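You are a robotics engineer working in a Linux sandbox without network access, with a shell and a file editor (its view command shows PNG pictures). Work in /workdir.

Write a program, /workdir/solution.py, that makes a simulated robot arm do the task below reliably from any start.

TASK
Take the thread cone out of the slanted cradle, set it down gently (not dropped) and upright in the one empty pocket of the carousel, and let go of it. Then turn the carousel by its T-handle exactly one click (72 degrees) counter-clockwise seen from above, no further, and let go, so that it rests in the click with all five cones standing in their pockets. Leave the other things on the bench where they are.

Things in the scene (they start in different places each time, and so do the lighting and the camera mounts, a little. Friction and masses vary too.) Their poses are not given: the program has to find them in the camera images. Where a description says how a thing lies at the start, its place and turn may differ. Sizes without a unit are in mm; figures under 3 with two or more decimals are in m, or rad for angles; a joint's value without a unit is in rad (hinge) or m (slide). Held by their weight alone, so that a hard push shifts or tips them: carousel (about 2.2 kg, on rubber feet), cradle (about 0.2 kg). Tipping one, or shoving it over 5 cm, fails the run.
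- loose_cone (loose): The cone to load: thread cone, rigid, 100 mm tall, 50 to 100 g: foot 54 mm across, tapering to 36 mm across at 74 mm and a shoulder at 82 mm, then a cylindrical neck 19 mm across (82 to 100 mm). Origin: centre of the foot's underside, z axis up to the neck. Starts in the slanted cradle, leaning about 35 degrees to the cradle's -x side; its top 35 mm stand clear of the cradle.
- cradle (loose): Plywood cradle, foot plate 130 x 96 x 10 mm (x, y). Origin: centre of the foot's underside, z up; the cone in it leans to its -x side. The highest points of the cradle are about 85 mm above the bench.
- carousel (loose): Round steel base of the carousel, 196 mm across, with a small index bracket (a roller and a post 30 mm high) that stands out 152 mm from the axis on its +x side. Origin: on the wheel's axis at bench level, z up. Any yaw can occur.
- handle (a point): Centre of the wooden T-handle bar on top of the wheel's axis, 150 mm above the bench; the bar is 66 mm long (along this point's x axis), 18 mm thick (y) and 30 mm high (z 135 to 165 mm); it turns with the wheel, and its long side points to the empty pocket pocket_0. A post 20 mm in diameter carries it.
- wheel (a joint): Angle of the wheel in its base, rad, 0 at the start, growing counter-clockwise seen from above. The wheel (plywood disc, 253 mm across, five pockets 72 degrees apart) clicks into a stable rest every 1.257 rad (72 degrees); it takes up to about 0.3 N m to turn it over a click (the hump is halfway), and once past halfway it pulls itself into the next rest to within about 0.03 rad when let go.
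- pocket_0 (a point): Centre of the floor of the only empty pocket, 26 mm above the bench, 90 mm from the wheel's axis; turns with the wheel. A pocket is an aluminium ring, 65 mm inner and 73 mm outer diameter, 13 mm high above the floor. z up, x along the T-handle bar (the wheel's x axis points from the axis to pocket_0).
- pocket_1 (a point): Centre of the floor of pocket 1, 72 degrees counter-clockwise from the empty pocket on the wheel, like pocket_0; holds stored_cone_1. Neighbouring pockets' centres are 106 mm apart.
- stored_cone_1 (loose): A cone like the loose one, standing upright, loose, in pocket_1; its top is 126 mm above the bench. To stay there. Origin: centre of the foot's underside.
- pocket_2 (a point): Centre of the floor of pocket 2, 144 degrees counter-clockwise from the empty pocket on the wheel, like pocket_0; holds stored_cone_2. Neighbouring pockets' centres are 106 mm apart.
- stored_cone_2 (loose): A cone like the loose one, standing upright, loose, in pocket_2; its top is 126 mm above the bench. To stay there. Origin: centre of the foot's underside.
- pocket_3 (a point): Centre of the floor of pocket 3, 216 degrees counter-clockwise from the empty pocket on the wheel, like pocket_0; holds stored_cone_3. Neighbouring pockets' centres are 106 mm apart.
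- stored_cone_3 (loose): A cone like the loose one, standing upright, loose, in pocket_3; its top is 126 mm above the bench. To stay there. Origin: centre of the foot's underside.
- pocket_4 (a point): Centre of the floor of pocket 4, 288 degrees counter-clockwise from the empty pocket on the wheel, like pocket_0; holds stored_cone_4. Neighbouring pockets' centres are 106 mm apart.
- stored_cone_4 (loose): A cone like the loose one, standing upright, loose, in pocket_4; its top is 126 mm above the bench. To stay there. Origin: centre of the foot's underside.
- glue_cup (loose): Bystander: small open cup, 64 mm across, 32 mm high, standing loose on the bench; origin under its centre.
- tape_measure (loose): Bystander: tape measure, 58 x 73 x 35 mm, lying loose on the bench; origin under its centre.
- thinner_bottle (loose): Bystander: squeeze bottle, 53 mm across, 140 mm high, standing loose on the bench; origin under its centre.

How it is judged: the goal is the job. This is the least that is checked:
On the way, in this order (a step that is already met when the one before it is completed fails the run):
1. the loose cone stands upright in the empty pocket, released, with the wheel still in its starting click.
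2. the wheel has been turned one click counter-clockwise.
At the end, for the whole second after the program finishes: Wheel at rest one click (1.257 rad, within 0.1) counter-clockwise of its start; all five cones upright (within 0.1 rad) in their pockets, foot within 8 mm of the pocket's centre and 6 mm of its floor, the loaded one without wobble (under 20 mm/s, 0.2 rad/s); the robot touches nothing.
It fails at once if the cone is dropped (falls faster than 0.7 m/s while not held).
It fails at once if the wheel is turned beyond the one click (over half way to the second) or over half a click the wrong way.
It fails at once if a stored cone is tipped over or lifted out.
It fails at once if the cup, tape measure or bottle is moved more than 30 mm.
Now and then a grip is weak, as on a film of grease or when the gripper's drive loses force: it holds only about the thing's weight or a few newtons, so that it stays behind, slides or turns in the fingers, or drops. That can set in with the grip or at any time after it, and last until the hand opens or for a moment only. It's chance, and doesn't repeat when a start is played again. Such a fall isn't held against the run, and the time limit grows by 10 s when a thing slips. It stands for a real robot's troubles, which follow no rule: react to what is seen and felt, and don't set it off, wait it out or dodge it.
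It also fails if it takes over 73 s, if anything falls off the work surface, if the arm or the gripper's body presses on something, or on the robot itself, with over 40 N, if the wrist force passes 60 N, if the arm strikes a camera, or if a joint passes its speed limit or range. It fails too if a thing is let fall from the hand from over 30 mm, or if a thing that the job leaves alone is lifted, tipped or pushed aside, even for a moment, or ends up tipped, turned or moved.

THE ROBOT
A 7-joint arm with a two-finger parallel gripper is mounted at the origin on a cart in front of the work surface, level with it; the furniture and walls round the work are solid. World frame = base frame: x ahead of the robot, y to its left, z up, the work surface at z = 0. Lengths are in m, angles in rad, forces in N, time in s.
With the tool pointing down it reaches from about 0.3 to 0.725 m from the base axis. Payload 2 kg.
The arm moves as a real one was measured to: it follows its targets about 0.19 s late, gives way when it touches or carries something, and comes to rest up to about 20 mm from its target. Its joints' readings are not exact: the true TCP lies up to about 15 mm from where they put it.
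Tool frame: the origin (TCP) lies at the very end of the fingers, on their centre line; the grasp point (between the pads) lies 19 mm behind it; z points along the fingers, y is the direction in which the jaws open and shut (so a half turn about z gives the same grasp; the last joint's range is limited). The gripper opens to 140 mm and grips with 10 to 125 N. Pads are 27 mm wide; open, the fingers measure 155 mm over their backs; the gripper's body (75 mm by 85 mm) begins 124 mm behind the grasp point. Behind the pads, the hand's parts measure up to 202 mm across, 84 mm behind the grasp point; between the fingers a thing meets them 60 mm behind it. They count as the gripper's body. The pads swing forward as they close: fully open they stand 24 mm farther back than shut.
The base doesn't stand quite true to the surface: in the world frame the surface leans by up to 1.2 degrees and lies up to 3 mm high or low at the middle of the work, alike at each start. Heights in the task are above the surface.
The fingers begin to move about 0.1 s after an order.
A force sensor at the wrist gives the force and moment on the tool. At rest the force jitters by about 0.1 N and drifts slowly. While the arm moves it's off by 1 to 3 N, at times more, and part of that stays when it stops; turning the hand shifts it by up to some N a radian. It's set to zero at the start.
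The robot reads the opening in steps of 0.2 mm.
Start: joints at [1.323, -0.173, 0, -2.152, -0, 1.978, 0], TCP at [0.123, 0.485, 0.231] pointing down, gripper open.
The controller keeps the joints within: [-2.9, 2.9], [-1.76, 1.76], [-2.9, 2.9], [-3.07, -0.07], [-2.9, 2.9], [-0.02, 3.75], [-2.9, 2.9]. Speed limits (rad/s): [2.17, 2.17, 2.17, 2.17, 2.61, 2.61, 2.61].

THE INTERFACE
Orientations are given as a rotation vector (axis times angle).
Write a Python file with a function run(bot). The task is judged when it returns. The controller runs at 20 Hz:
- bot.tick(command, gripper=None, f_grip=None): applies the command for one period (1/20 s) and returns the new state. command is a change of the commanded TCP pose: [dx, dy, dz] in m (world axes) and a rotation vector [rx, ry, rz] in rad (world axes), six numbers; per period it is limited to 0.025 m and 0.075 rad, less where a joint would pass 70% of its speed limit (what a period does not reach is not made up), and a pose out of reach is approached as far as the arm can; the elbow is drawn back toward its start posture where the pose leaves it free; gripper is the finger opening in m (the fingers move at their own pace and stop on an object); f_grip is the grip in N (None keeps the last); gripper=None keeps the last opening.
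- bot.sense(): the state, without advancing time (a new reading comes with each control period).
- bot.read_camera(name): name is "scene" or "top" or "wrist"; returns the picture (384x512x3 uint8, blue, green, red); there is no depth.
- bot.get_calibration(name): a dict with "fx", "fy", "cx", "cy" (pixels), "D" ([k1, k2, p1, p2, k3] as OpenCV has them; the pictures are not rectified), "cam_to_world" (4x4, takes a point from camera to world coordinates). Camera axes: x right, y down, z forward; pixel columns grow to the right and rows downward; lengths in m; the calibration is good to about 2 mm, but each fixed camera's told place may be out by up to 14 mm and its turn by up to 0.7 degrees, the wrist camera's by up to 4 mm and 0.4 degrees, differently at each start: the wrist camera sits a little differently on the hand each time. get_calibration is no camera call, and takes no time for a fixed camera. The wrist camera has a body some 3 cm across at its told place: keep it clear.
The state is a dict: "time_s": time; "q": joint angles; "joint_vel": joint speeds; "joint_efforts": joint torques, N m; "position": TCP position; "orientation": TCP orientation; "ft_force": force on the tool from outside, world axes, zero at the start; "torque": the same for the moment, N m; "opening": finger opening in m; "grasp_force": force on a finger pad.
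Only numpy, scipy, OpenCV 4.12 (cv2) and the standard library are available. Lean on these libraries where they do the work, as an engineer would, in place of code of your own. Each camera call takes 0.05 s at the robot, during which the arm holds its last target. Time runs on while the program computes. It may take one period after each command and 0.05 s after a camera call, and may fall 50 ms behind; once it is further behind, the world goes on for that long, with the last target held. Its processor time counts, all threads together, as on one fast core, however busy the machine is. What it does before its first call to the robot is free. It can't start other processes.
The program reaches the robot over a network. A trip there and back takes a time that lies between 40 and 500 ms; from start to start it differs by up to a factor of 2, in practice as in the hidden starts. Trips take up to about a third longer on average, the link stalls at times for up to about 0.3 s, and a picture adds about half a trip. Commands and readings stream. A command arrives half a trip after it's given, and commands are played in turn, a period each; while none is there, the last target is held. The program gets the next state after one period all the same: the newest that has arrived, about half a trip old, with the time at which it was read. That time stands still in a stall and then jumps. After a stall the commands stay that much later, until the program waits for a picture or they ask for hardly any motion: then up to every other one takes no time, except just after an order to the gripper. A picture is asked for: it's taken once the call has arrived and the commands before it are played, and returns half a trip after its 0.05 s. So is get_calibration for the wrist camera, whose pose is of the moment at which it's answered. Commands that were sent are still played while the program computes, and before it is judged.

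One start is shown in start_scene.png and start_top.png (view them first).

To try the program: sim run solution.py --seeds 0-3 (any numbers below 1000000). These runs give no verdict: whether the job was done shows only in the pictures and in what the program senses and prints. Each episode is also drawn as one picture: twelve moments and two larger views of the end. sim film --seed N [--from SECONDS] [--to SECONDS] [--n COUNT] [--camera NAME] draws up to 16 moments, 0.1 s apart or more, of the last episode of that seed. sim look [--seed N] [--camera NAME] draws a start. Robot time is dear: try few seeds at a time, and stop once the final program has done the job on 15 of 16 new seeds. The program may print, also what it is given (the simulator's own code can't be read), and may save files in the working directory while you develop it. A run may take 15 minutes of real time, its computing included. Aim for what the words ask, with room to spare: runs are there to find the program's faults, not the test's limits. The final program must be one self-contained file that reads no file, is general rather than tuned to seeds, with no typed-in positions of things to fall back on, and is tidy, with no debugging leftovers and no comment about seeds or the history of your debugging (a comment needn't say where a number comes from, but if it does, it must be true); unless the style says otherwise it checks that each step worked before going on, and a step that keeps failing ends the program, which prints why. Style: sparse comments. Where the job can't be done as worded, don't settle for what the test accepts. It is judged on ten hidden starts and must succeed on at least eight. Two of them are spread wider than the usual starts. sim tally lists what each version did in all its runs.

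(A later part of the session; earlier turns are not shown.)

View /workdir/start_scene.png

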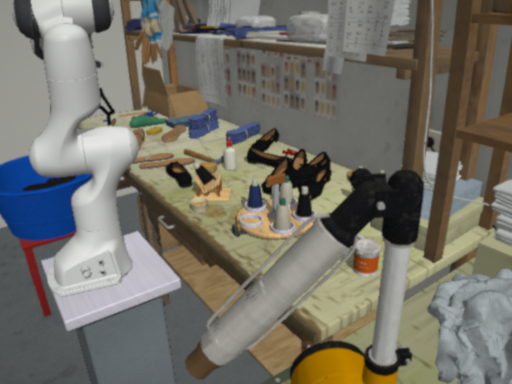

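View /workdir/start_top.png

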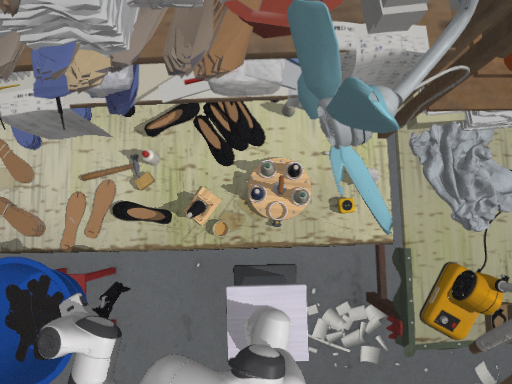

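```bash
cd /workdir; cat > show.py <<'E'
import sys,pickle,cv2,numpy as np
np.set_printoptions(precision=1,suppress=True,linewidth=200)
from scipy.spatial.transform import Rotation as Rot
D=pickle.load(open(f'data/r_{sys.argv[1]}.pkl','rb'))
if sys.argv[2]=='v':
    ims=[]
    for a in sys.argv[3:]:
        im=D['views'][int(a.rstrip('z'))][0]
        ims.append(cv2.resize(im[130:265,186:366] if a[-1]=='z' else im,(640,480),interpolation=cv2.INTER_CUBIC))
    while len(ims)%3: ims.append(ims[0]*0)
    cv2.imwrite('m.png',np.vstack([np.hstack(ims[k:k+3]) for k in range(0,len(ims),3)]))
else:
    a,b,n=map(float,sys.argv[2:5])
    for g,tr,s,nm in [t for t in D['ticks'] if a<=t[2]['time_s']<=b][::int(n)]:
        e=np.r_[s['position']-g[0],(Rot.from_rotvec(s['orientation'])*Rot.from_rotvec(g[1]).inv()).as_rotvec()]
        print(f"{s['time_s']:.2f} {nm:8}",g[0]*1000,'e',e*1000,'tr',tr*1000,'F',s['ft_force'],round(s['opening']*1000,1),round(s['grasp_force']),s['torque'][2].round(2))
E
python3 show.py 385380 v 3z 4z 5 5z 6 6z 7z 8 9; python3 show.py 385380 5 11.5 2;python3 show.py 385380 19.8 26 2; python3 show.py 385380 30 37 2
```

View /workdir/m.png

```text
5.02 move     [458.3 271.5 160.1] e [  4.1   8.6   3.5 -16.   96.   10.7] tr [-3.6 -1.5  4.5 10.6  3.7  1.4] F [-0.3 -0.6 -0.7] 49.9 0 0.01
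5.11 settle   [458.3 271.5 160.1] e [ -1.    4.8  -1.8 -12.6  65.    9.5] tr [-3.3 -2.   5.3 12.8 -2.2  0. ] F [-1.7 -0.3 -1.3] 49.9 0 0.0
5.22 settle   [458.3 271.5 160.1] e [-5.3  1.4 -5.3 -8.5 47.5  7. ] tr [ -2.1  -2.5   6.7  15.4 -14.5  -2. ] F [-0.4 -0.7 -0.6] 49.9 0 -0.0
5.32 settle   [458.3 271.5 160.1] e [-6.5 -0.2 -5.1 -4.9 39.6  5. ] tr [ -0.1  -2.5   8.4  17.3 -27.7  -3.8] F [-0.3 -0.1 -0.7] 49.9 0 0.01
5.42 settle   [458.3 271.5 160.1] e [-5.6 -0.8 -3.1 -1.4 30.4  3.4] tr [  1.8  -2.3   9.6  18.1 -38.3  -5. ] F [-0.2  0.4 -0.6] 49.9 0 0.02
5.51 settle   [458.3 271.5 160.1] e [-3.9 -1.1 -0.8  1.4 18.7  1.9] tr [  3.2  -2.   10.   17.9 -45.4  -5.7] F [-0.3 -0.3  0.2] 49.9 0 0.01
5.62 settle   [458.3 271.5 160.1] e [-1.9 -1.3  1.2  3.6  4.6  0.1] tr [  4.   -1.6   9.8  16.9 -48.   -5.9] F [-0.4  0.3  0.2] 49.9 0 0.01
5.71 settle   [458.3 271.5 160.1] e [-0.4 -1.4  2.3  4.5 -5.6 -1.4] tr [  4.3  -1.2   9.2  15.5 -47.1  -5.6] F [-0.  -0.4  0.3] 49.9 0 0.01
5.80 settle   [458.3 271.5 160.1] e [  0.7  -1.5   2.9   4.8 -13.1  -2.7] tr [  4.1  -0.7   8.3  14.  -43.5  -4.8] F [-0.   0.1 -0.2] 49.9 0 0.02
5.91 settle   [458.3 271.5 160.1] e [  1.4  -1.6   3.4   4.4 -18.3  -3.9] tr [  3.7  -0.2   7.2  12.5 -37.9  -3.7] F [-0.1  0.1 -0.1] 49.9 0 0.02
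6.01 settle   [458.3 271.5 160.1] e [  1.5  -1.5   3.4   3.8 -19.6  -4.1] tr [  3.2   0.3   6.1  11.3 -31.7  -2.3] F [-0.2  0.3 -0. ] 49.9 0 0.03
6.11 settle   [458.3 271.5 160.1] e [  1.4  -1.3   3.4   3.4 -19.8  -3.5] tr [  2.8   0.7   5.   10.2 -25.4  -1.1] F [-0.2  0.1 -0. ] 49.9 0 0.02
6.21 settle   [458.3 271.5 160.1] e [  1.3  -1.2   3.4   3.4 -19.8  -3.4] tr [  2.3   1.1   3.9   9.1 -19.   -0.1] F [-0.2  0.1 -0.2] 49.9 0 0.01
6.31 settle   [458.3 271.5 160.1] e [  1.3  -1.2   3.4   3.4 -19.8  -3.4] tr [  1.9   1.5   2.8   8.  -12.7   1. ] F [-0.3  0.1 -0.2] 49.9 0 0.02
6.41 settle   [458.3 271.5 160.1] e [  1.3  -1.2   3.4   3.4 -19.8  -3.5] tr [ 1.5  1.9  1.8  6.9 -6.3  2.1] F [-0.1  0.2 -0.3] 49.9 0 0.01
6.51 settle   [458.3 271.5 160.1] e [  1.1  -1.2   3.2   5.1 -18.2  -5.5] tr [ 1.1  2.3  0.7  5.4 -0.3  3.7] F [-0.6 -0.  -0.1] 49.9 0 0.01
6.62 settle   [458.3 271.5 160.1] e [  0.5  -1.2   2.3   6.  -13.4  -6.4] tr [ 0.9  2.7 -0.1  3.6  4.4  5.7] F [-0.2  0.3 -0. ] 49.9 0 0.02
6.70 settle   [458.3 271.5 160.1] e [-0.2 -1.2  1.3  5.8 -8.6 -6.1] tr [ 0.9  3.1 -0.6  1.7  7.5  7.7] F [0.3 0.1 0.2] 49.9 0 0.02
6.81 settle   [458.3 271.5 160.1] e [-1.1 -1.2 -0.2  4.9 -2.2 -4.8] tr [ 1.2  3.5 -0.7  0.   8.7  9.4] F [ 0.  -0.2 -0.1] 49.9 0 0.01
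6.92 settle   [458.3 271.5 160.1] e [-1.9 -1.3 -1.5  3.4  3.4 -2.7] tr [ 1.7  3.9 -0.3 -1.2  8.2 10.5] F [-0.5  0.1  0.3] 49.9 0 0.02
7.01 settle   [458.3 271.5 160.1] e [-2.4 -1.3 -2.5  1.9  6.9 -0.8] tr [ 2.5  4.3  0.4 -2.   6.3 10.9] F [-0.1  0.   0.2] 49.9 0 0.01
7.12 settle   [458.3 271.5 160.1] e [-2.8 -1.4 -3.2  0.4  9.4  1.3] tr [ 3.3  4.8  1.4 -2.2  3.4 10.7] F [-0.2  0.2  0.1] 49.9 0 0.02
7.21 settle   [458.3 271.5 160.1] e [-2.8 -1.3 -3.3 -0.6  9.9  2.7] tr [ 4.2  5.2  2.4 -2.1  0.3  9.9] F [-0.3  0.1  0.1] 49.9 0 0.01
7.48 move     [458.5 271.5 159.9] e [-1.6 -0.1 -1.3  0.8  7.6  3.5] tr [ 4.9  5.4  3.2 -2.1 -2.5  8.8] F [ 0.   0.2 -0. ] 49.9 0 0.02
7.59 move     [459.8 271.8 157.9] e [-2.6  0.1  1.3  0.2  8.3  3.5] tr [ 5.2  5.3  3.5 -2.6 -4.6  7.6] F [-0.   0.1 -0.1] 49.9 0 0.02
7.69 move     [462.3 272.3 154.3] e [-4.9 -0.1  5.  -1.9 11.   3.2] tr [ 5.6  5.1  3.7 -3.1 -6.6  6.3] F [0.1 0.2 0. ] 49.9 0 0.01
7.80 move     [465.5 273.  149.6] e [-8.3 -0.2  9.2 -5.4 15.6  3.3] tr [ 5.9  4.8  3.9 -3.4 -8.5  4.9] F [0.1 0.4 0.2] 49.9 0 0.02
7.90 move     [469.2 273.7 144.1] e [-11.7  -1.2  13.1 -13.2  20.5   4.5] tr [  6.3   4.6   4.1  -2.8 -10.4   3.6] F [-0.3  0.6  0.5] 49.9 0 0.02
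7.99 move     [473.1 274.6 138.4] e [-13.4  -2.6  16.6 -20.2  20.5   5.3] tr [  6.6   4.5   4.3  -1.6 -11.4   2.3] F [-1.  -0.2  0.3] 49.9 0 0.02
8.09 move     [476.9 275.3 132.9] e [-13.7  -3.9  18.5 -24.2  17.5   4.9] tr [  6.7   4.6   4.4  -0.1 -11.8   1.2] F [-0.4  0.4  0.5] 49.9 0 0.02
8.18 move     [480.3 276.1 127.9] e [-13.3  -5.   18.9 -25.9  14.8   3.8] tr [  6.7   4.9   4.4   1.4 -11.8   0.3] F [-0.4  0.4  0.2] 49.9 0 0.01
8.30 move     [483.1 276.6 123.9] e [-11.2  -5.6  16.2 -25.   11.    2.3] tr [  6.6   5.2   4.5   3.1 -11.5  -0.4] F [ 0.2 -0.3  0. ] 49.9 0 0.01
8.40 move     [484.8 277.  121.4] e [ -9.2  -5.6  13.1 -22.9   9.    1. ] tr [  6.6   5.7   4.7   4.9 -11.1  -1. ] F [-0.1 -0.3  0.4] 49.9 0 0.02
8.50 move     [485.2 277.1 120.7] e [ -6.4  -4.9   8.7 -19.6   7.    0.1] tr [  6.5   6.2   4.8   7.2 -10.9  -1.4] F [-0.   0.1 -0.1] 49.9 0 0.01
8.60 settle   [485.2 277.1 120.7] e [ -3.9  -3.8   4.7 -15.9   5.7  -0.9] tr [  6.6   7.    4.9  10.1 -11.1  -1.5] F [ 0.1 -0.3 -0.4] 49.9 0 0.01
8.70 settle   [485.2 277.1 120.7] e [ -2.4  -2.4   2.  -12.7   6.2  -2. ] tr [  6.9   7.7   4.8  13.5 -12.3  -1.2] F [-0.  -0.3 -0.1] 49.9 0 0.01
8.78 settle   [485.2 277.1 120.7] e [ -1.7  -1.1   1.  -10.2   6.7  -2.5] tr [  7.4   8.1   4.6  16.9 -14.3  -0.4] F [ 0.5  0.2 -0.3] 49.9 0 0.02
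8.89 settle   [485.2 277.1 120.7] e [-1.   0.3  1.  -6.9  5.7 -2.7] tr [  7.8   8.1   4.3  19.3 -16.2   0.5] F [-0.2 -0.2  0. ] 49.9 0 0.02
8.99 settle   [485.2 277.1 120.7] e [-0.5  1.5  1.6 -3.9  3.2 -2.1] tr [  7.9   7.7   3.9  20.7 -17.5   1.2] F [-0.2 -0.3  0.4] 49.9 0 0.01
9.09 settle   [485.2 277.1 120.7] e [-0.3  2.5  1.9 -1.3  0.1 -1.1] tr [  8.    7.    3.3  21.3 -17.7   1.6] F [-0.5 -0.2  0.3] 49.9 0 0.02
9.19 settle   [485.2 277.1 120.7] e [-0.2  3.1  1.8  0.8 -2.6 -0.1] tr [  8.1   6.    2.7  21.2 -17.1   1.7] F [-0.3 -0.2  0. ] 49.9 0 0.03
9.29 settle   [485.2 277.1 120.7] e [ 0.2  3.   1.6  2.5 -4.5  0.5] tr [  8.1   5.    2.1  20.5 -15.7   1.6] F [-0.1 -0.  -0.2] 49.9 0 0.02
9.39 settle   [485.2 277.1 120.7] e [ 0.7  2.4  1.1  3.4 -5.2  0.5] tr [  7.9   4.2   1.8  19.5 -14.1   1.4] F [-0.5  0.1  0.2] 49.9 0 0.02
9.45 settle   [485.2 277.1 120.7] e [ 1.1  1.8  0.8  3.7 -5.1  0.3] tr [  7.6   3.6   1.5  18.3 -12.5   1.3] F [-0.2  0.1  0.1] 49.9 0 0.01
9.57 settle   [485.2 277.1 120.7] e [ 1.8  0.4  0.1  4.1 -4.  -0.9] tr [  7.    3.4   1.4  17.  -11.1   1.5] F [ 0.  -0.  -0.1] 49.9 0 0.02
9.69 settle   [485.2 277.1 120.7] e [ 2.3 -0.7 -0.4  4.9 -2.9 -3.3] tr [  6.3   3.6   1.5  15.5 -10.1   2.4] F [0.  0.1 0. ] 49.9 0 0.01
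9.79 settle   [485.2 277.1 120.7] e [ 2.7 -1.4 -0.6  5.1 -2.5 -4.8] tr [ 5.5  4.   1.7 13.9 -9.3  3.8] F [-0.3  0.2  0. ] 49.9 0 0.02
9.90 settle   [485.2 277.1 120.7] e [ 2.9 -1.9 -0.6  5.2 -2.3 -5.8] tr [ 4.5  4.5  1.9 12.2 -8.6  5.6] F [-0.3  0.2 -0.1] 49.9 0 0.01
9.99 settle   [485.2 277.1 120.7] e [ 3.  -1.9 -0.6  5.3 -2.3 -6. ] tr [ 3.6  5.2  2.1 10.5 -7.8  7.5] F [-0.2  0.1  0. ] 49.9 0 0.01
10.09 settle   [485.2 277.1 120.7] e [ 2.6 -1.3 -0.6  5.5 -2.2 -4.9] tr [ 2.7  5.7  2.2  8.8 -7.1  9.2] F [-0.  -0.   0.2] 49.9 0 0.01
10.20 settle   [485.2 277.1 120.7] e [ 2.  -0.1 -0.5  5.8 -2.1 -2.5] tr [ 2.   5.8  2.4  7.  -6.4 10.2] F [-0.2  0.2 -0. ] 49.9 0 0.01
10.29 settle   [485.2 277.1 120.7] e [ 1.3  1.1 -0.5  6.  -2.  -0. ] tr [ 1.6  5.6  2.6  5.1 -5.8 10.4] F [-0.1 -0.3  0.1] 49.9 0 0.02
10.40 settle   [485.2 277.1 120.7] e [ 0.5  2.4 -0.5  6.2 -1.9  2.7] tr [ 1.3  4.9  2.8  3.1 -5.2  9.8] F [-0.3  0.2  0.1] 49.9 0 0.02
10.50 settle   [485.2 277.1 120.7] e [-0.1  3.4 -0.5  6.4 -1.8  4.6] tr [ 1.3  3.9  2.9  1.1 -4.6  8.5] F [-0.   0.1  0.3] 49.9 0 0.02
10.58 settle   [485.2 277.1 120.7] e [-0.4  4.  -0.5  6.6 -1.7  5.7] tr [ 1.4  2.7  3.1 -1.  -4.   6.8] F [-0.1  0.   0. ] 49.9 0 0.02
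10.68 settle   [485.2 277.1 120.7] e [-0.5  4.2 -0.5  6.7 -1.6  6.3] tr [ 1.6  1.3  3.2 -3.2 -3.5  4.8] F [0.  0.1 0.1] 49.9 0 0.02
11.01 set_jaws [485.2 277.1 120.7] e [ 0.1  2.9 -0.5  5.6  1.4  5.5] tr [ 1.7  0.6  3.3 -4.2 -3.3  3.7] F [-0.  0. -0.] 49.9 0 0.02
11.11 set_jaws [485.2 277.1 120.7] e [ 0.3  2.5 -0.5  5.4  1.8  5.3] tr [ 1.7  0.6  3.3 -4.2 -3.3  3.7] F [-0.2 -0.  -0.1] 49.9 0 0.01
11.20 set_jaws [485.2 277.1 120.7] e [ 0.3  2.4 -0.6  5.3  2.1  5.1] tr [ 1.7  0.6  3.3 -4.2 -3.3  3.7] F [-0.1  0.2 -0.2] 36.0 0 0.02
11.30 set_jaws [485.2 277.1 120.7] e [ 0.2  2.6 -0.6  5.5  2.5  5.2] tr [ 1.7  0.6  3.3 -4.2 -3.3  3.7] F [-0.1 -0.1 -0.5] 22.6 53 -0.02
11.40 set_jaws [485.2 277.1 120.7] e [ 0.2  2.6 -0.6  5.6  2.6  5.2] tr [ 1.7  0.6  3.3 -4.2 -3.3  3.7] F [-0.5 -0.  -0.2] 22.4 53 0.0
19.90 move     [ 450.9 -122.1  141.7] e [-0.5 -0.2 -0.2 -0.2 -1.5 -1. ] tr [ 0.7 -0.4  8.5 14.4 -1.2  8.2] F [ 0.4 -0.6 -0.6] 22.4 53 -0.0
19.99 move     [ 450.3 -120.3  137.6] e [ 0.1 -2.   4.1 -0.2 -2.1 -3.5] tr [ 0.9 -0.5  8.8 14.4 -0.8  8.4] F [ 0.9 -0.5 -0.5] 22.4 53 -0.01
20.09 move     [ 449.7 -118.6  133.6] e [ 0.6 -3.6  8.1 -0.2 -2.3 -5.7] tr [ 1.  -0.4  8.7 14.4 -0.4  8.6] F [ 0.8 -0.7 -0.7] 22.4 53 -0.01
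20.19 settle   [ 449.6 -118.3  132.9] e [ 0.8 -3.2  8.8  0.1 -2.3 -4.7] tr [ 1.2 -0.5  8.7 14.3 -0.2  8.6] F [ 0.7 -0.7 -0.4] 22.4 53 -0.01
20.28 settle   [ 449.6 -118.3  132.9] e [ 1.  -1.9  8.7  0.3 -2.1 -2.6] tr [ 1.2 -0.8  8.5 14.2 -0.   8.1] F [ 0.7 -0.9 -0.3] 22.4 53 -0.01
20.40 settle   [ 449.6 -118.3  132.9] e [ 0.6 -0.1  8.   0.8 -0.5  0.1] tr [ 1.1 -1.   7.3 14.   0.1  7.7] F [ 0.6 -0.5 -0.6] 22.4 53 -0.01
20.50 settle   [ 449.6 -118.3  132.9] e [0.2 0.5 7.6 0.9 0.4 1. ] tr [ 1.1 -1.2  4.9 13.7  0.   7.4] F [ 0.8 -0.6 -0.7] 22.4 53 -0.01
20.58 settle   [ 449.6 -118.3  132.9] e [-0.   0.5  7.4  0.9  0.9  0.7] tr [ 1.  -1.3  2.6 13.5 -0.2  7.1] F [ 0.9 -0.5 -0.6] 22.4 53 -0.01
20.70 settle   [ 449.6 -118.3  132.9] e [-0.8  0.1  6.8  1.1  2.1  0. ] tr [ 1.2 -1.4  0.3 13.1 -0.8  7.1] F [ 1.  -0.6 -0.7] 22.4 53 -0.01
20.79 settle   [ 449.6 -118.3  132.9] e [-1.9  0.1  5.7  1.6  4.6 -0.4] tr [ 1.7 -1.4 -1.6 12.7 -2.1  7.2] F [ 0.6 -0.9 -0.5] 22.4 53 -0.01
20.88 settle   [ 449.6 -118.3  132.9] e [-3.3  0.2  4.   2.5  8.2 -0.6] tr [ 2.7 -1.5 -3.  11.9 -4.4  7.4] F [ 0.8 -0.8 -0.5] 22.4 53 -0.01
21.00 settle   [ 449.6 -118.3  132.9] e [-4.9  0.6  1.6  3.6 13.3 -0.6] tr [ 4.1 -1.6 -3.7 10.9 -8.3  7.6] F [ 0.3 -0.8 -0.6] 22.4 53 -0.01
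21.08 settle   [ 449.6 -118.3  132.9] e [-5.3  0.8  0.1  4.  15.1 -0.5] tr [  5.8  -1.9  -3.9   9.6 -13.    7.7] F [ 0.7 -0.8 -0.6] 22.4 53 -0.01
21.20 settle   [ 449.6 -118.3  132.9] e [-4.6  0.9 -1.8  3.6 14.  -0.2] tr [  7.4  -2.2  -3.4   8.4 -17.7   7.8] F [ 0.7 -0.6 -0.3] 22.4 53 -0.01
21.29 settle   [ 449.6 -118.3  132.9] e [-3.5  0.8 -2.8  2.9 11.3 -0. ] tr [  8.6  -2.5  -2.6   7.4 -21.5   7.9] F [ 0.7 -0.1 -0.8] 22.4 53 -0.01
21.38 settle   [ 449.6 -118.3  132.9] e [-2.   0.7 -3.3  1.9  7.7  0.2] tr [  9.4  -2.7  -1.6   6.7 -24.2   7.8] F [ 0.4 -0.3 -0.8] 22.4 53 -0.01
21.50 settle   [ 449.6 -118.3  132.9] e [-0.2  0.4 -3.2  0.7  2.9  0.3] tr [  9.5  -2.8  -0.6   6.4 -25.5   7.7] F [ 0.6 -0.4 -0.9] 22.4 53 -0.01
21.58 settle   [ 449.6 -118.3  132.9] e [ 0.9  0.2 -2.9  0.  -0.2  0.3] tr [  9.3  -2.9   0.4   6.4 -25.7   7.6] F [ 0.4 -0.3 -0.8] 22.4 53 -0.01
21.69 settle   [ 449.6 -118.3  132.9] e [ 1.8 -0.1 -2.7 -0.6 -2.7  0.3] tr [  8.8  -2.9   1.3   6.5 -25.    7.5] F [ 0.5 -0.4 -0.6] 22.4 53 0.0
21.79 settle   [ 449.6 -118.3  132.9] e [ 2.1 -0.3 -2.6 -0.9 -3.6  0.2] tr [  8.2  -2.8   2.1   6.8 -23.8   7.4] F [ 0.7 -0.3 -0.7] 22.4 53 -0.01
21.89 settle   [ 449.6 -118.3  132.9] e [ 2.  -0.4 -2.6 -1.  -3.6  0. ] tr [  7.5  -2.7   2.9   7.1 -22.7   7.4] F [ 0.5 -0.4 -0.8] 22.4 53 -0.01
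21.99 settle   [ 449.6 -118.3  132.9] e [ 2.  -0.6 -2.6 -1.  -3.6 -0.1] tr [  6.9  -2.5   3.7   7.4 -21.5   7.5] F [ 0.7 -0.5 -0.6] 22.4 53 -0.01
22.09 settle   [ 449.6 -118.3  132.9] e [ 2.  -0.7 -2.6 -1.1 -3.6 -0.3] tr [  6.2  -2.3   4.6   7.8 -20.4   7.5] F [ 0.6 -0.4 -0.6] 22.4 53 -0.01
22.15 settle   [ 449.6 -118.3  132.9] e [ 1.9 -0.8 -2.6 -1.2 -3.6 -0.3] tr [  5.6  -2.1   5.4   8.2 -19.3   7.6] F [ 0.4 -0.3 -0.8] 22.4 53 -0.0
22.15 settle   [ 449.6 -118.3  132.9] e [ 1.9 -0.8 -2.6 -1.2 -3.6 -0.3] tr [  5.6  -2.1   5.4   8.2 -19.3   7.6] F [ 0.4 -0.3 -0.8] 22.4 53 -0.0
22.39 settle   [ 449.6 -118.3  132.9] e [ 2.  -0.8 -2.5 -1.3 -3.7 -0.4] tr [  5.3  -2.    5.8   8.4 -18.7   7.7] F [ 0.6 -0.5 -0.7] 22.4 53 -0.0
22.50 move     [ 449.6 -118.3  132.6] e [ 2.  -0.8 -2.1 -1.4 -3.8 -0.3] tr [  4.7  -1.7   5.8   8.8 -17.5   7.8] F [ 0.7 -0.4 -0.7] 22.4 53 -0.01
22.59 move     [ 449.7 -118.3  131.9] e [ 2.1 -0.8 -1.2 -1.5 -4.2 -0.3] tr [  4.   -1.4   5.8   9.3 -16.2   7.9] F [ 0.6 -0.4 -0.4] 22.4 53 -0.0
22.70 move     [ 449.7 -118.3  130.6] e [ 2.2 -0.8  0.4 -1.6 -5.  -0.3] tr [  3.3  -1.2   5.8   9.8 -14.6   8. ] F [ 0.6 -0.3 -0.7] 22.4 53 -0.01
22.80 move     [ 449.7 -118.3  129. ] e [ 2.3 -0.8  2.3 -1.7 -5.5 -0.3] tr [  2.6  -1.    5.8  10.3 -13.    8.1] F [ 0.6 -0.4 -0.8] 22.4 53 -0.0
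22.89 move     [ 449.8 -118.3  127.1] e [ 2.3 -0.7  4.3 -1.7 -5.8 -0.2] tr [  1.9  -0.7   5.8  10.8 -11.2   8.1] F [ 0.8 -0.3 -0.5] 22.4 53 -0.01
22.99 move     [ 449.8 -118.3  125. ] e [ 2.3 -0.6  6.5 -1.6 -5.8 -0.1] tr [ 1.2 -0.5  5.8 11.3 -9.5  8.2] F [ 0.6 -0.3 -0.8] 22.4 53 -0.0
23.09 move     [ 449.9 -118.3  122.6] e [ 2.3 -0.6  8.8 -1.5 -5.9 -0. ] tr [ 0.5 -0.4  5.8 11.7 -7.8  8.2] F [ 0.7 -0.4 -0.7] 22.4 53 -0.0
23.20 move     [ 449.9 -118.3  120.2] e [ 2.1 -0.4 11.1 -1.2 -5.6  0.1] tr [-0.1 -0.2  5.8 12.1 -6.3  8.2] F [ 0.5 -0.4 -0.5] 22.4 53 -0.01
23.29 move     [ 450.  -118.3  117.7] e [ 1.3 -0.1 13.  -0.7 -4.2  0.2] tr [-0.6 -0.2  5.8 12.3 -5.   8.1] F [ 0.8 -0.3 -0.4] 22.4 53 -0.01
23.39 move     [ 450.  -118.4  115.2] e [-0.2  0.3 14.2  0.2 -1.5  0.3] tr [-0.7 -0.2  5.8 12.3 -4.4  8. ] F [ 0.7 -0.4 -0.6] 22.4 53 -0.01
23.50 move     [ 450.1 -118.4  112.8] e [-2.3  0.9 14.9  1.3  2.3  0.5] tr [-0.3 -0.4  5.8 12.1 -4.8  7.9] F [ 0.7  0.  -0.8] 22.4 53 -0.01
23.58 move     [ 450.1 -118.4  110.6] e [-4.   1.3 15.7  2.1  5.4  0.6] tr [ 0.6 -0.7  5.8 11.6 -5.9  7.8] F [ 1.2 -0.3 -0.6] 22.4 53 -0.01
23.69 move     [ 450.1 -118.4  108.5] e [-6.1  1.9 15.9  3.2  9.4  0.6] tr [ 2.  -1.1  5.8 10.8 -8.2  7.6] F [-0.1 -0.8 -0.5] 22.4 53 -0.01
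23.79 move     [ 450.2 -118.4  106.8] e [-7.5  2.2 15.9  4.  12.3  0.7] tr [  3.9  -1.7   5.8   9.8 -11.3   7.4] F [ 0.8 -0.3 -0.3] 22.4 53 -0.01
23.90 move     [ 450.2 -118.4  105.4] e [-7.8  2.3 15.1  4.  12.8  0.6] tr [  6.   -2.3   5.8   8.7 -14.7   7.3] F [ 0.6 -0.6  2.4] 22.4 54 -0.01
23.99 move     [ 450.2 -118.4  104.5] e [-6.   2.  15.8  3.6  8.4  0.2] tr [  7.7  -2.9   5.8   7.6 -17.4   7.2] F [ 0.7 -0.4  1.9] 22.4 54 -0.01
24.06 move     [ 450.2 -118.4  104. ] e [-5.1  1.9 16.1  3.2  6.2  0.2] tr [  9.2  -3.5   5.8   6.7 -19.3   7.1] F [ 0.6 -0.3  2. ] 22.4 54 -0.01
24.06 wait     [ 450.2 -118.4  103.9] e [-5.1  1.9 16.1  3.2  6.2  0.2] tr [  9.2  -3.5   5.8   6.7 -19.3   7.1] F [ 0.6 -0.3  2. ] 22.4 54 -0.01
24.06 wait     [ 450.2 -118.4  103.9] e [-5.1  1.9 16.1  3.2  6.2  0.2] tr [  9.2  -3.5   5.8   6.7 -19.3   7.1] F [ 0.6 -0.3  2. ] 22.4 54 -0.01
24.39 wait     [ 450.2 -118.4  103.9] e [ 1.7  0.4 14.3 -1.2 -9.6  0.4] tr [  9.2  -3.5   5.8   6.7 -19.3   7.1] F [ 0.9 -0.1  4.1] 22.4 54 -0.02
24.49 wait     [ 450.2 -118.4  103.9] e [  3.    0.2  13.9  -2.  -12.5   0.8] tr [  9.2  -3.5   5.8   6.7 -19.3   7.1] F [ 1.  -0.3  4.2] 22.4 54 -0.01
24.60 wait     [ 450.2 -118.4  103.9] e [  3.8   0.1  13.7  -2.6 -14.5   1. ] tr [  9.2  -3.5   5.8   6.7 -19.3   7.1] F [1.2 0.  4.4] 22.2 54 -0.0
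24.88 set_jaws [ 450.2 -118.4  103.9] e [  4.3   0.1  13.6  -2.9 -15.4   0.8] tr [  9.2  -3.5   5.8   6.7 -19.3   7.1] F [0.9 0.  4.2] 22.2 54 -0.0
24.98 set_jaws [ 450.2 -118.4  103.9] e [  4.2   0.   13.6  -2.9 -15.4   0.7] tr [  9.2  -3.5   5.8   6.7 -19.3   7.1] F [ 1.1 -0.1  4.2] 22.2 54 -0.01
25.08 set_jaws [ 450.2 -118.4  103.9] e [  3.8  -0.   12.7  -2.5 -13.7   0.4] tr [  9.2  -3.5   5.8   6.7 -19.3   7.1] F [ 0.6 -0.2  0.1] 38.4 0 0.0
25.18 set_jaws [ 450.2 -118.4  103.9] e [ 2.5 -0.2 10.  -1.2 -8.  -0.2] tr [  9.2  -3.5   5.8   6.7 -19.3   7.1] F [ 0.5 -0.9 -0. ] 45.0 0 -0.01
25.27 set_jaws [ 450.2 -118.4  103.9] e [ 1.7 -0.4  7.8 -0.4 -4.2 -0.6] tr [  9.2  -3.5   5.8   6.7 -19.3   7.1] F [ 0.6 -0.8  0.2] 45.0 0 -0.01
25.38 move     [ 450.2 -118.4  108.3] e [ 1.4 -0.5  2.2 -0.  -2.3 -0.7] tr [  8.8  -3.3   3.6   6.7 -18.4   7.4] F [ 0.5 -0.5 -0.2] 45.0 0 -0.0
25.48 move     [ 450.2 -118.4  119. ] e [ 1.3 -0.4 -8.7 -0.  -2.  -0.6] tr [  8.4  -3.2   1.8   6.7 -17.8   7.6] F [ 0.7 -0.3 -0. ] 45.0 0 -0.01
25.58 move     [ 450.2 -118.4  132.3] e [  1.3  -0.4 -22.1  -0.1  -2.   -0.5] tr [  8.1  -3.1   1.4   6.7 -17.4   7.7] F [ 0.9 -0.5 -0.1] 45.0 0 -0.0
25.68 move     [ 450.2 -118.4  147.1] e [  2.2  -0.6 -36.   -0.6  -3.8  -0.3] tr [  8.   -3.1   1.4   6.7 -17.1   7.7] F [ 0.1 -0.4 -0.5] 45.0 0 -0.0
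25.78 move     [ 450.2 -118.4  164.4] e [  5.1  -1.3 -48.2  -2.1  -9.5  -0.2] tr [  7.8  -3.    1.5   6.8 -16.8   7.7] F [ 0.6 -0.  -1. ] 45.0 0 -0.0
25.78 move     [ 450.2 -118.4  179.1] e [  5.1  -1.3 -62.9  -2.1  -9.5  -0.2] tr [  7.8  -3.    1.5   6.8 -16.8   7.7] F [ 0.6 -0.  -1. ] 45.0 0 -0.0
25.98 move     [ 450.5 -118.4  193.3] e [  7.3  -1.9 -51.9  -2.  -11.9  -0.3] tr [  7.7  -3.    1.4   6.9 -16.6   7.7] F [ 0.2 -0.2  0.5] 45.0 0 -0.01
30.01 move     [ 535.6 -111.6  163.7] e [-1.9  1.8 27.9  1.8 -3.7 -0.7] tr [  1.5  -3.2   2.4   4.9 -24.9  12.8] F [ 0.9 -0.4 -0.2] 45.0 0 -0.01
30.10 move     [ 535.9 -112.1  155.4] e [-3.5  2.2 28.4  1.8 -5.1 -0.6] tr [  1.6  -3.2   2.3   4.9 -24.4  12.6] F [ 0. -1.  1.] 45.0 0 -0.01
30.15 move     [ 536.2 -112.5  148.9] e [-4.2  2.5 30.3  1.9 -5.3 -0.8] tr [  1.7  -3.2   2.3   4.9 -24.1  12.5] F [-0.1 -0.7  0.6] 45.0 0 -0.01
30.15 move     [ 536.3 -112.7  144.9] e [-4.3  2.8 34.2  2.2 -4.9 -1.3] tr [  1.7  -3.2   2.3   4.9 -24.1  12.5] F [-0.1 -0.7  0.6] 45.0 0 -0.01
30.40 move     [ 536.4 -112.7  144. ] e [-5.2  2.3 13.5  2.1 -5.2  1.1] tr [  2.2  -3.4   2.3   4.7 -23.3  12.2] F [ 1.  -0.5 -0.7] 45.0 0 -0.01
30.51 settle   [ 536.4 -112.7  144. ] e [-5.2  2.2  9.   2.3 -4.2  1.4] tr [  3.1  -3.7   2.3   4.4 -22.4  11.7] F [ 0.6 -0.5 -0.3] 45.0 0 -0.01
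30.61 settle   [ 536.4 -112.7  144. ] e [-4.5  1.9  6.6  1.9 -6.   1.9] tr [  4.3  -4.2   1.3   3.9 -20.7  11.1] F [ 0.6 -0.7  0.1] 45.0 0 -0.01
30.70 settle   [ 536.4 -112.7  144. ] e [-4.3  1.8  4.5  1.7 -6.8  2.3] tr [  5.7  -4.7  -0.1   3.4 -18.6  10.4] F [ 0.3 -0.3  0.1] 45.0 0 -0.01
30.81 settle   [ 536.4 -112.7  144. ] e [-4.3  1.8  3.   1.9 -6.2  2.2] tr [  7.1  -5.3  -1.2   2.8 -16.6   9.6] F [ 0.5 -0.5  0.3] 45.0 0 -0.0
30.90 settle   [ 536.4 -112.7  144. ] e [-4.2  1.7  2.5  1.9 -6.1  2.2] tr [  8.4  -5.8  -2.    2.2 -14.6   8.9] F [ 0.6 -0.6  0.3] 45.0 0 -0.0
31.00 settle   [ 536.4 -112.7  144. ] e [-4.1  1.7  2.   1.9 -5.9  2.2] tr [  9.7  -6.4  -2.7   1.6 -12.7   8.2] F [ 0.5 -0.5  0.5] 45.0 0 -0.01
31.11 settle   [ 536.4 -112.7  144. ] e [-3.9  1.7  0.7  2.1 -5.2  2.2] tr [ 11.   -6.9  -3.    0.9 -11.    7.5] F [ 0.6 -0.7  0.3] 45.0 0 -0.01
31.20 settle   [ 536.4 -112.7  144. ] e [-3.8  1.6 -0.8  2.4 -4.   2.1] tr [12.2 -7.4 -2.9  0.2 -9.6  6.8] F [ 0.7 -0.4  0.3] 45.0 0 -0.0
31.30 settle   [ 536.4 -112.7  144. ] e [-3.6  1.5 -2.4  2.8 -2.2  2. ] tr [13.4 -7.9 -2.2 -0.7 -8.7  6.2] F [ 0.6 -0.2  0. ] 45.0 0 -0.0
31.40 settle   [ 536.4 -112.7  144. ] e [-2.8  1.3 -3.5  3.1 -0.8  1.9] tr [14.4 -8.4 -1.2 -1.7 -8.4  5.5] F [ 0.4 -0.6  0.2] 45.0 0 -0.01
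31.49 settle   [ 536.4 -112.7  144. ] e [-1.3  1.  -4.1  3.2 -0.6  1.9] tr [14.9 -8.7  0.1 -2.7 -8.2  4.9] F [ 0.3 -0.5  0.4] 45.0 0 -0.01
31.61 settle   [ 536.4 -112.7  144. ] e [ 0.9  0.5 -4.4  3.  -1.2  1.8] tr [14.8 -8.9  1.5 -3.7 -7.9  4.4] F [ 0.6 -0.4  0.2] 45.0 0 0.0
31.71 settle   [ 536.4 -112.7  144. ] e [ 2.9 -0.  -4.2  2.8 -2.5  1.7] tr [14.1 -8.9  2.8 -4.6 -7.2  3.8] F [ 0.3 -0.4 -0.1] 45.0 0 -0.0
31.81 settle   [ 536.4 -112.7  144. ] e [ 4.9 -0.5 -3.5  2.4 -4.5  1.7] tr [12.7 -8.8  4.  -5.4 -5.9  3.3] F [ 0.7 -0.3  0.4] 45.0 0 -0.01
31.82 settle   [ 536.4 -112.7  144. ] e [ 5.1 -0.5 -3.5  2.3 -4.7  1.7] tr [11.9 -8.8  4.6 -5.7 -5.2  3. ] F [ 1.  -0.4  0.2] 45.0 0 -0.01
32.00 settle   [ 536.4 -112.7  144. ] e [ 7.9 -1.1 -1.6  1.4 -9.1  1.7] tr [10.6 -8.6  4.8 -6.  -3.7  2.7] F [ 0.6 -0.5  0. ] 45.0 0 -0.01
32.10 settle   [ 536.4 -112.7  144. ] e [  8.9  -1.3  -0.7   1.  -11.1   1.7] tr [ 8.  -8.2  5.1 -6.3 -0.3  2.2] F [ 0.6 -0.5  0. ] 45.0 0 -0.01
32.21 settle   [ 536.4 -112.7  144. ] e [  9.4  -1.4  -0.2   0.8 -12.1   1.6] tr [ 5.5 -7.7  5.2 -6.6  3.5  1.7] F [ 0.7 -0.6  0.2] 45.0 0 -0.0
32.30 settle   [ 536.4 -112.7  144. ] e [  9.5  -1.4  -0.1   0.8 -12.2   1.7] tr [ 2.9 -7.3  5.2 -6.8  7.4  1.2] F [ 0.7 -0.6  0.1] 45.0 0 -0.01
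32.41 settle   [ 536.4 -112.7  144. ] e [  9.3  -1.4  -0.2   0.9 -11.7   1.6] tr [ 0.4 -6.8  5.3 -7.1 11.3  0.6] F [ 0.6 -0.3  0.3] 45.0 0 -0.01
32.51 settle   [ 536.4 -112.7  144. ] e [ 8.3 -1.2 -0.5  1.5 -8.8  1.7] tr [-2.2 -6.4  5.4 -7.5 14.4  0.1] F [ 0.7 -0.3 -0. ] 45.0 0 0.0
32.60 settle   [ 536.4 -112.7  144. ] e [ 7.  -0.9 -0.8  2.3 -5.2  1.7] tr [-4.6 -6.1  5.6 -8.2 16.4 -0.4] F [ 0.6 -0.8  0.4] 45.0 0 -0.01
32.71 set_jaws [ 536.4 -112.7  144. ] e [ 5.4 -0.6 -1.3  3.3 -0.5  1.7] tr [-5.6 -6.   5.8 -8.6 16.9 -0.7] F [ 0.9 -0.6  0.1] 45.0 0 -0.0
32.81 set_jaws [ 536.4 -112.7  144. ] e [ 3.9 -0.2 -1.6  4.2  3.8  1.7] tr [-5.6 -6.   5.8 -8.6 16.9 -0.7] F [ 0.8 -0.5  0.2] 45.0 0 -0.01
32.90 set_jaws [ 536.4 -112.7  144. ] e [ 2.6  0.  -1.5  4.9  7.   1.7] tr [-5.6 -6.   5.8 -8.6 16.9 -0.7] F [ 0.8 -0.6  0.1] 45.0 0 -0.0
33.00 set_jaws [ 536.4 -112.7  144. ] e [ 1.5  0.3 -0.8  5.3  9.3  1.7] tr [-5.6 -6.   5.8 -8.6 16.9 -0.7] F [ 0.5 -0.7  0.2] 33.0 0 -0.01
33.11 set_jaws [ 536.4 -112.7  144. ] e [ 0.6  2.7 -0.   6.9 11.3  3.9] tr [-5.6 -6.   5.8 -8.6 16.9 -0.7] F [ 5.   0.6 -2. ] 15.5 61 0.05
33.20 set_jaws [ 536.4 -112.7  144. ] e [ 0.6  2.8 -0.   6.6 11.4  4.4] tr [-5.6 -6.   5.8 -8.6 16.9 -0.7] F [ 4.6 -0.1 -2.6] 15.5 61 -0.04
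33.31 move     [ 536.4 -112.7  144. ] e [ 0.6  2.8 -0.   6.7 11.4 -0.7] tr [ -5.6  -6.    5.8 -10.7  13.2  -2.1] F [ 4.7  0.2 -2.7] 15.5 61 -0.04
33.40 move     [ 536.4 -112.7  144. ] e [  0.6   2.8  -0.    7.1  11.3 -15.4] tr [ -5.6  -6.    5.8 -12.8   9.6  -3.3] F [ 4.8  0.3 -2.8] 15.5 61 -0.06
33.50 move     [ 536.4 -112.7  144. ] e [  0.6   2.8  -0.    7.6  11.2 -38.9] tr [ -5.6  -6.    5.8 -15.    6.   -3.1] F [ 4.8  0.2 -2.5] 15.5 61 -0.04
33.60 move     [ 536.4 -112.7  144. ] e [  0.6   2.8  -0.    8.3  11.1 -70.5] tr [ -5.6  -6.    5.8 -17.    2.6  -2.9] F [ 4.8  0.  -2.7] 15.5 61 -0.05
33.68 move     [ 536.4 -112.7  144. ] e [   0.7    2.7   -0.     9.1   10.8 -109.4] tr [ -5.6  -6.    5.8 -18.8  -0.5  -1.9] F [ 4.3  0.5 -2.5] 15.5 61 -0.05
33.80 move     [ 536.4 -112.7  144. ] e [   0.7    2.7   -0.     9.5   10.6 -147.8] tr [ -5.6  -6.    5.8 -20.4  -3.2   1.9] F [ 4.1  0.6 -2. ] 15.5 61 -0.1
33.88 move     [ 536.4 -112.7  144. ] e [   0.7    2.7   -0.     9.8   10.2 -183.3] tr [ -5.6  -6.    5.8 -21.7  -5.4   7.3] F [ 3.6  0.4 -1.6] 15.5 61 -0.12
34.01 move     [ 536.4 -112.7  144. ] e [   0.7    2.8   -0.     9.4    8.2 -203.4] tr [ -5.6  -6.    5.8 -22.7  -7.2  12.8] F [ 3.6  0.6 -1.3] 15.5 61 -0.18
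34.10 move     [ 536.4 -112.7  144. ] e [   0.8    2.9    0.     9.5    6.  -228.6] tr [ -5.6  -6.    5.8 -23.5  -8.4  18.7] F [ 3.8  0.7 -1.5] 15.5 61 -0.22
34.19 move     [ 536.4 -112.7  144. ] e [   0.8    3.     0.     9.7    3.9 -250.4] tr [ -5.6  -6.    5.8 -24.1  -9.2  24.6] F [ 3.8  0.5 -2.2] 15.5 61 -0.28
34.29 move     [ 536.4 -112.7  144. ] e [   0.8    3.1    0.     9.9    2.  -264. ] tr [ -5.6  -6.    5.8 -24.7  -9.7  30.3] F [ 4.1  0.8 -1.8] 15.5 61 -0.33
34.39 move     [ 536.4 -112.7  144. ] e [   0.8    3.2    0.    10.1    0.5 -273.6] tr [ -5.6  -6.    5.8 -25.1 -10.   35.7] F [ 3.8  0.6 -1.9] 15.5 61 -0.37
34.39 move     [ 536.4 -112.7  144. ] e [   0.8    3.2    0.    12.     0.1 -343.2] tr [ -5.6  -6.    5.8 -25.1 -10.   35.7] F [ 3.8  0.6 -1.9] 15.5 61 -0.37
34.60 move     [ 536.4 -112.7  144. ] e [   0.7    3.4    0.    10.1   -0.9 -274.5] tr [ -5.6  -6.    5.8 -25.3 -10.   37.6] F [ 4.2  0.6 -1.4] 15.5 61 -0.36
34.70 move     [ 536.4 -112.7  144. ] e [   0.6    3.5    0.    10.    -1.  -272.3] tr [ -5.6  -6.    5.8 -25.7 -10.1  40.8] F [ 4.2  1.  -1.5] 15.5 61 -0.29
34.80 move     [ 536.4 -112.7  144. ] e [   0.5    3.7    0.     9.9   -0.9 -268.8] tr [ -5.6  -6.    5.8 -26.  -10.1  43.8] F [ 3.9  1.8 -1.8] 15.5 61 -0.21
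34.90 move     [ 536.4 -112.7  144. ] e [   0.5    3.8    0.     9.7   -0.8 -261.9] tr [ -5.6  -6.    5.8 -26.3 -10.2  46.3] F [ 3.1  2.  -1.3] 15.5 61 -0.11
35.01 move     [ 536.4 -112.7  144. ] e [   0.4    3.9    0.     8.9   -0.7 -243.9] tr [ -5.6  -6.    5.8 -26.6 -10.3  48.4] F [ 3.8  1.4 -2. ] 15.5 61 0.01
35.11 move     [ 536.4 -112.7  144. ] e [   0.3    4.     0.     8.1   -0.5 -228.1] tr [ -5.6  -6.    5.8 -26.9 -10.4  49.4] F [ 3.9  1.2 -1.4] 15.5 61 0.11
35.21 move     [ 536.4 -112.7  144. ] e [   0.2    4.     0.     7.3   -0.3 -209.5] tr [ -5.6  -6.    5.8 -27.  -10.5  49.6] F [ 3.   1.6 -1.1] 15.5 61 0.19
35.31 move     [ 536.4 -112.7  144. ] e [   0.     4.1    0.     6.4   -0.  -189.1] tr [ -5.6  -6.    5.8 -27.2 -10.7  48.6] F [ 1.9  1.6 -0.3] 15.5 61 0.22
35.40 move     [ 536.4 -112.7  144. ] e [  -0.     4.2    0.     5.9    0.1 -172.8] tr [ -5.6  -6.    5.8 -27.3 -10.9  47.6] F [ 2.5  1.7 -1.6] 15.5 61 0.23
35.50 move     [ 536.4 -112.7  144. ] e [  -0.1    4.2    0.     5.2    0.3 -149.9] tr [ -5.6  -6.    5.8 -27.4 -11.1  47.7] F [ 2.2  1.4 -0.7] 15.5 61 0.21
35.60 move     [ 536.4 -112.7  144. ] e [  -0.2    4.3    0.     4.5    0.6 -125.9] tr [ -5.6  -6.    5.8 -27.6 -11.3  47.6] F [ 2.1  1.8 -1.2] 15.5 61 0.17
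35.70 move     [ 536.4 -112.7  144. ] e [  -0.3    4.3    0.     3.8    0.8 -100.4] tr [ -5.6  -6.    5.8 -27.8 -11.6  48.9] F [ 1.9  1.7 -1.3] 15.5 61 0.12
35.80 move     [ 536.4 -112.7  144. ] e [ -0.4   4.3   0.    3.    1.  -72.2] tr [ -5.6  -6.    5.8 -28.1 -11.9  50.1] F [ 2.2  2.  -1.3] 15.5 61 0.06
35.90 move     [ 536.4 -112.7  144. ] e [ -0.5   4.3   0.    2.2   1.2 -41.4] tr [ -5.6  -6.    5.8 -28.4 -12.3  50. ] F [ 1.8  1.7 -0.8] 15.5 61 0.02
35.99 wait     [ 536.4 -112.7  144. ] e [ -0.5   4.3  -0.    1.4   1.5 -14.9] tr [ -5.6  -6.    5.8 -28.4 -12.3  50. ] F [ 1.9  1.7 -1. ] 15.5 61 -0.01
36.10 wait     [ 536.4 -112.7  144. ] e [-0.6  4.3 -0.   0.8  1.6  8.8] tr [ -5.6  -6.    5.8 -28.4 -12.3  50. ] F [ 1.9  1.8 -1. ] 15.5 61 -0.03
36.21 wait     [ 536.4 -112.7  144. ] e [-0.6  4.3 -0.   0.4  1.7 22.5] tr [ -5.6  -6.    5.8 -28.4 -12.3  50. ] F [ 1.9  1.5 -1.4] 15.5 61 -0.05
36.30 wait     [ 536.4 -112.7  144. ] e [-0.6  4.3 -0.   0.3  1.8 27.4] tr [ -5.6  -6.    5.8 -28.4 -12.3  50. ] F [ 2.1  1.9 -1.3] 15.5 61 -0.06
36.39 wait     [ 536.4 -112.7  144. ] e [-0.6  4.4 -0.   0.2  1.8 29.5] tr [ -5.6  -6.    5.8 -28.4 -12.3  50. ] F [ 2.1  1.9 -1.3] 15.5 61 -0.06
36.50 wait     [ 536.4 -112.7  144. ] e [-0.6  4.3 -0.   0.2  1.8 30.5] tr [ -5.6  -6.    5.8 -28.4 -12.3  50. ] F [ 2.1  2.  -1.2] 15.5 61 -0.07
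36.61 set_jaws [ 536.4 -112.7  144. ] e [-0.6  4.3 -0.   0.2  1.8 30.9] tr [ -5.6  -6.    5.8 -28.4 -12.3  50. ] F [ 2.1  1.9 -1.4] 15.5 61 -0.07
36.69 set_jaws [ 536.4 -112.7  144. ] e [-0.6  4.3 -0.   0.2  1.8 31. ] tr [ -5.6  -6.    5.8 -28.4 -12.3  50. ] F [ 2.2  2.2 -1.4] 15.5 61 -0.05
36.80 set_jaws [ 536.4 -112.7  144. ] e [-2.1  3.3 -0.9 -2.2  4.1 32.7] tr [ -5.6  -6.    5.8 -28.4 -12.3  50. ] F [ 0.1  0.2 -0.2] 37.9 0 -0.0
36.90 set_jaws [ 536.4 -112.7  144. ] e [-2.5  2.1 -0.2 -4.1  3.3 33.4] tr [ -5.6  -6.    5.8 -28.4 -12.3  50. ] F [0.1 0.  0.1] 49.9 0 -0.0
36.99 set_jaws [ 536.4 -112.7  144. ] e [-2.4  1.7  0.7 -4.9  1.9 33.6] tr [ -5.6  -6.    5.8 -28.4 -12.3  50. ] F [0.3 0.1 0.2] 49.9 0 -0.0
```

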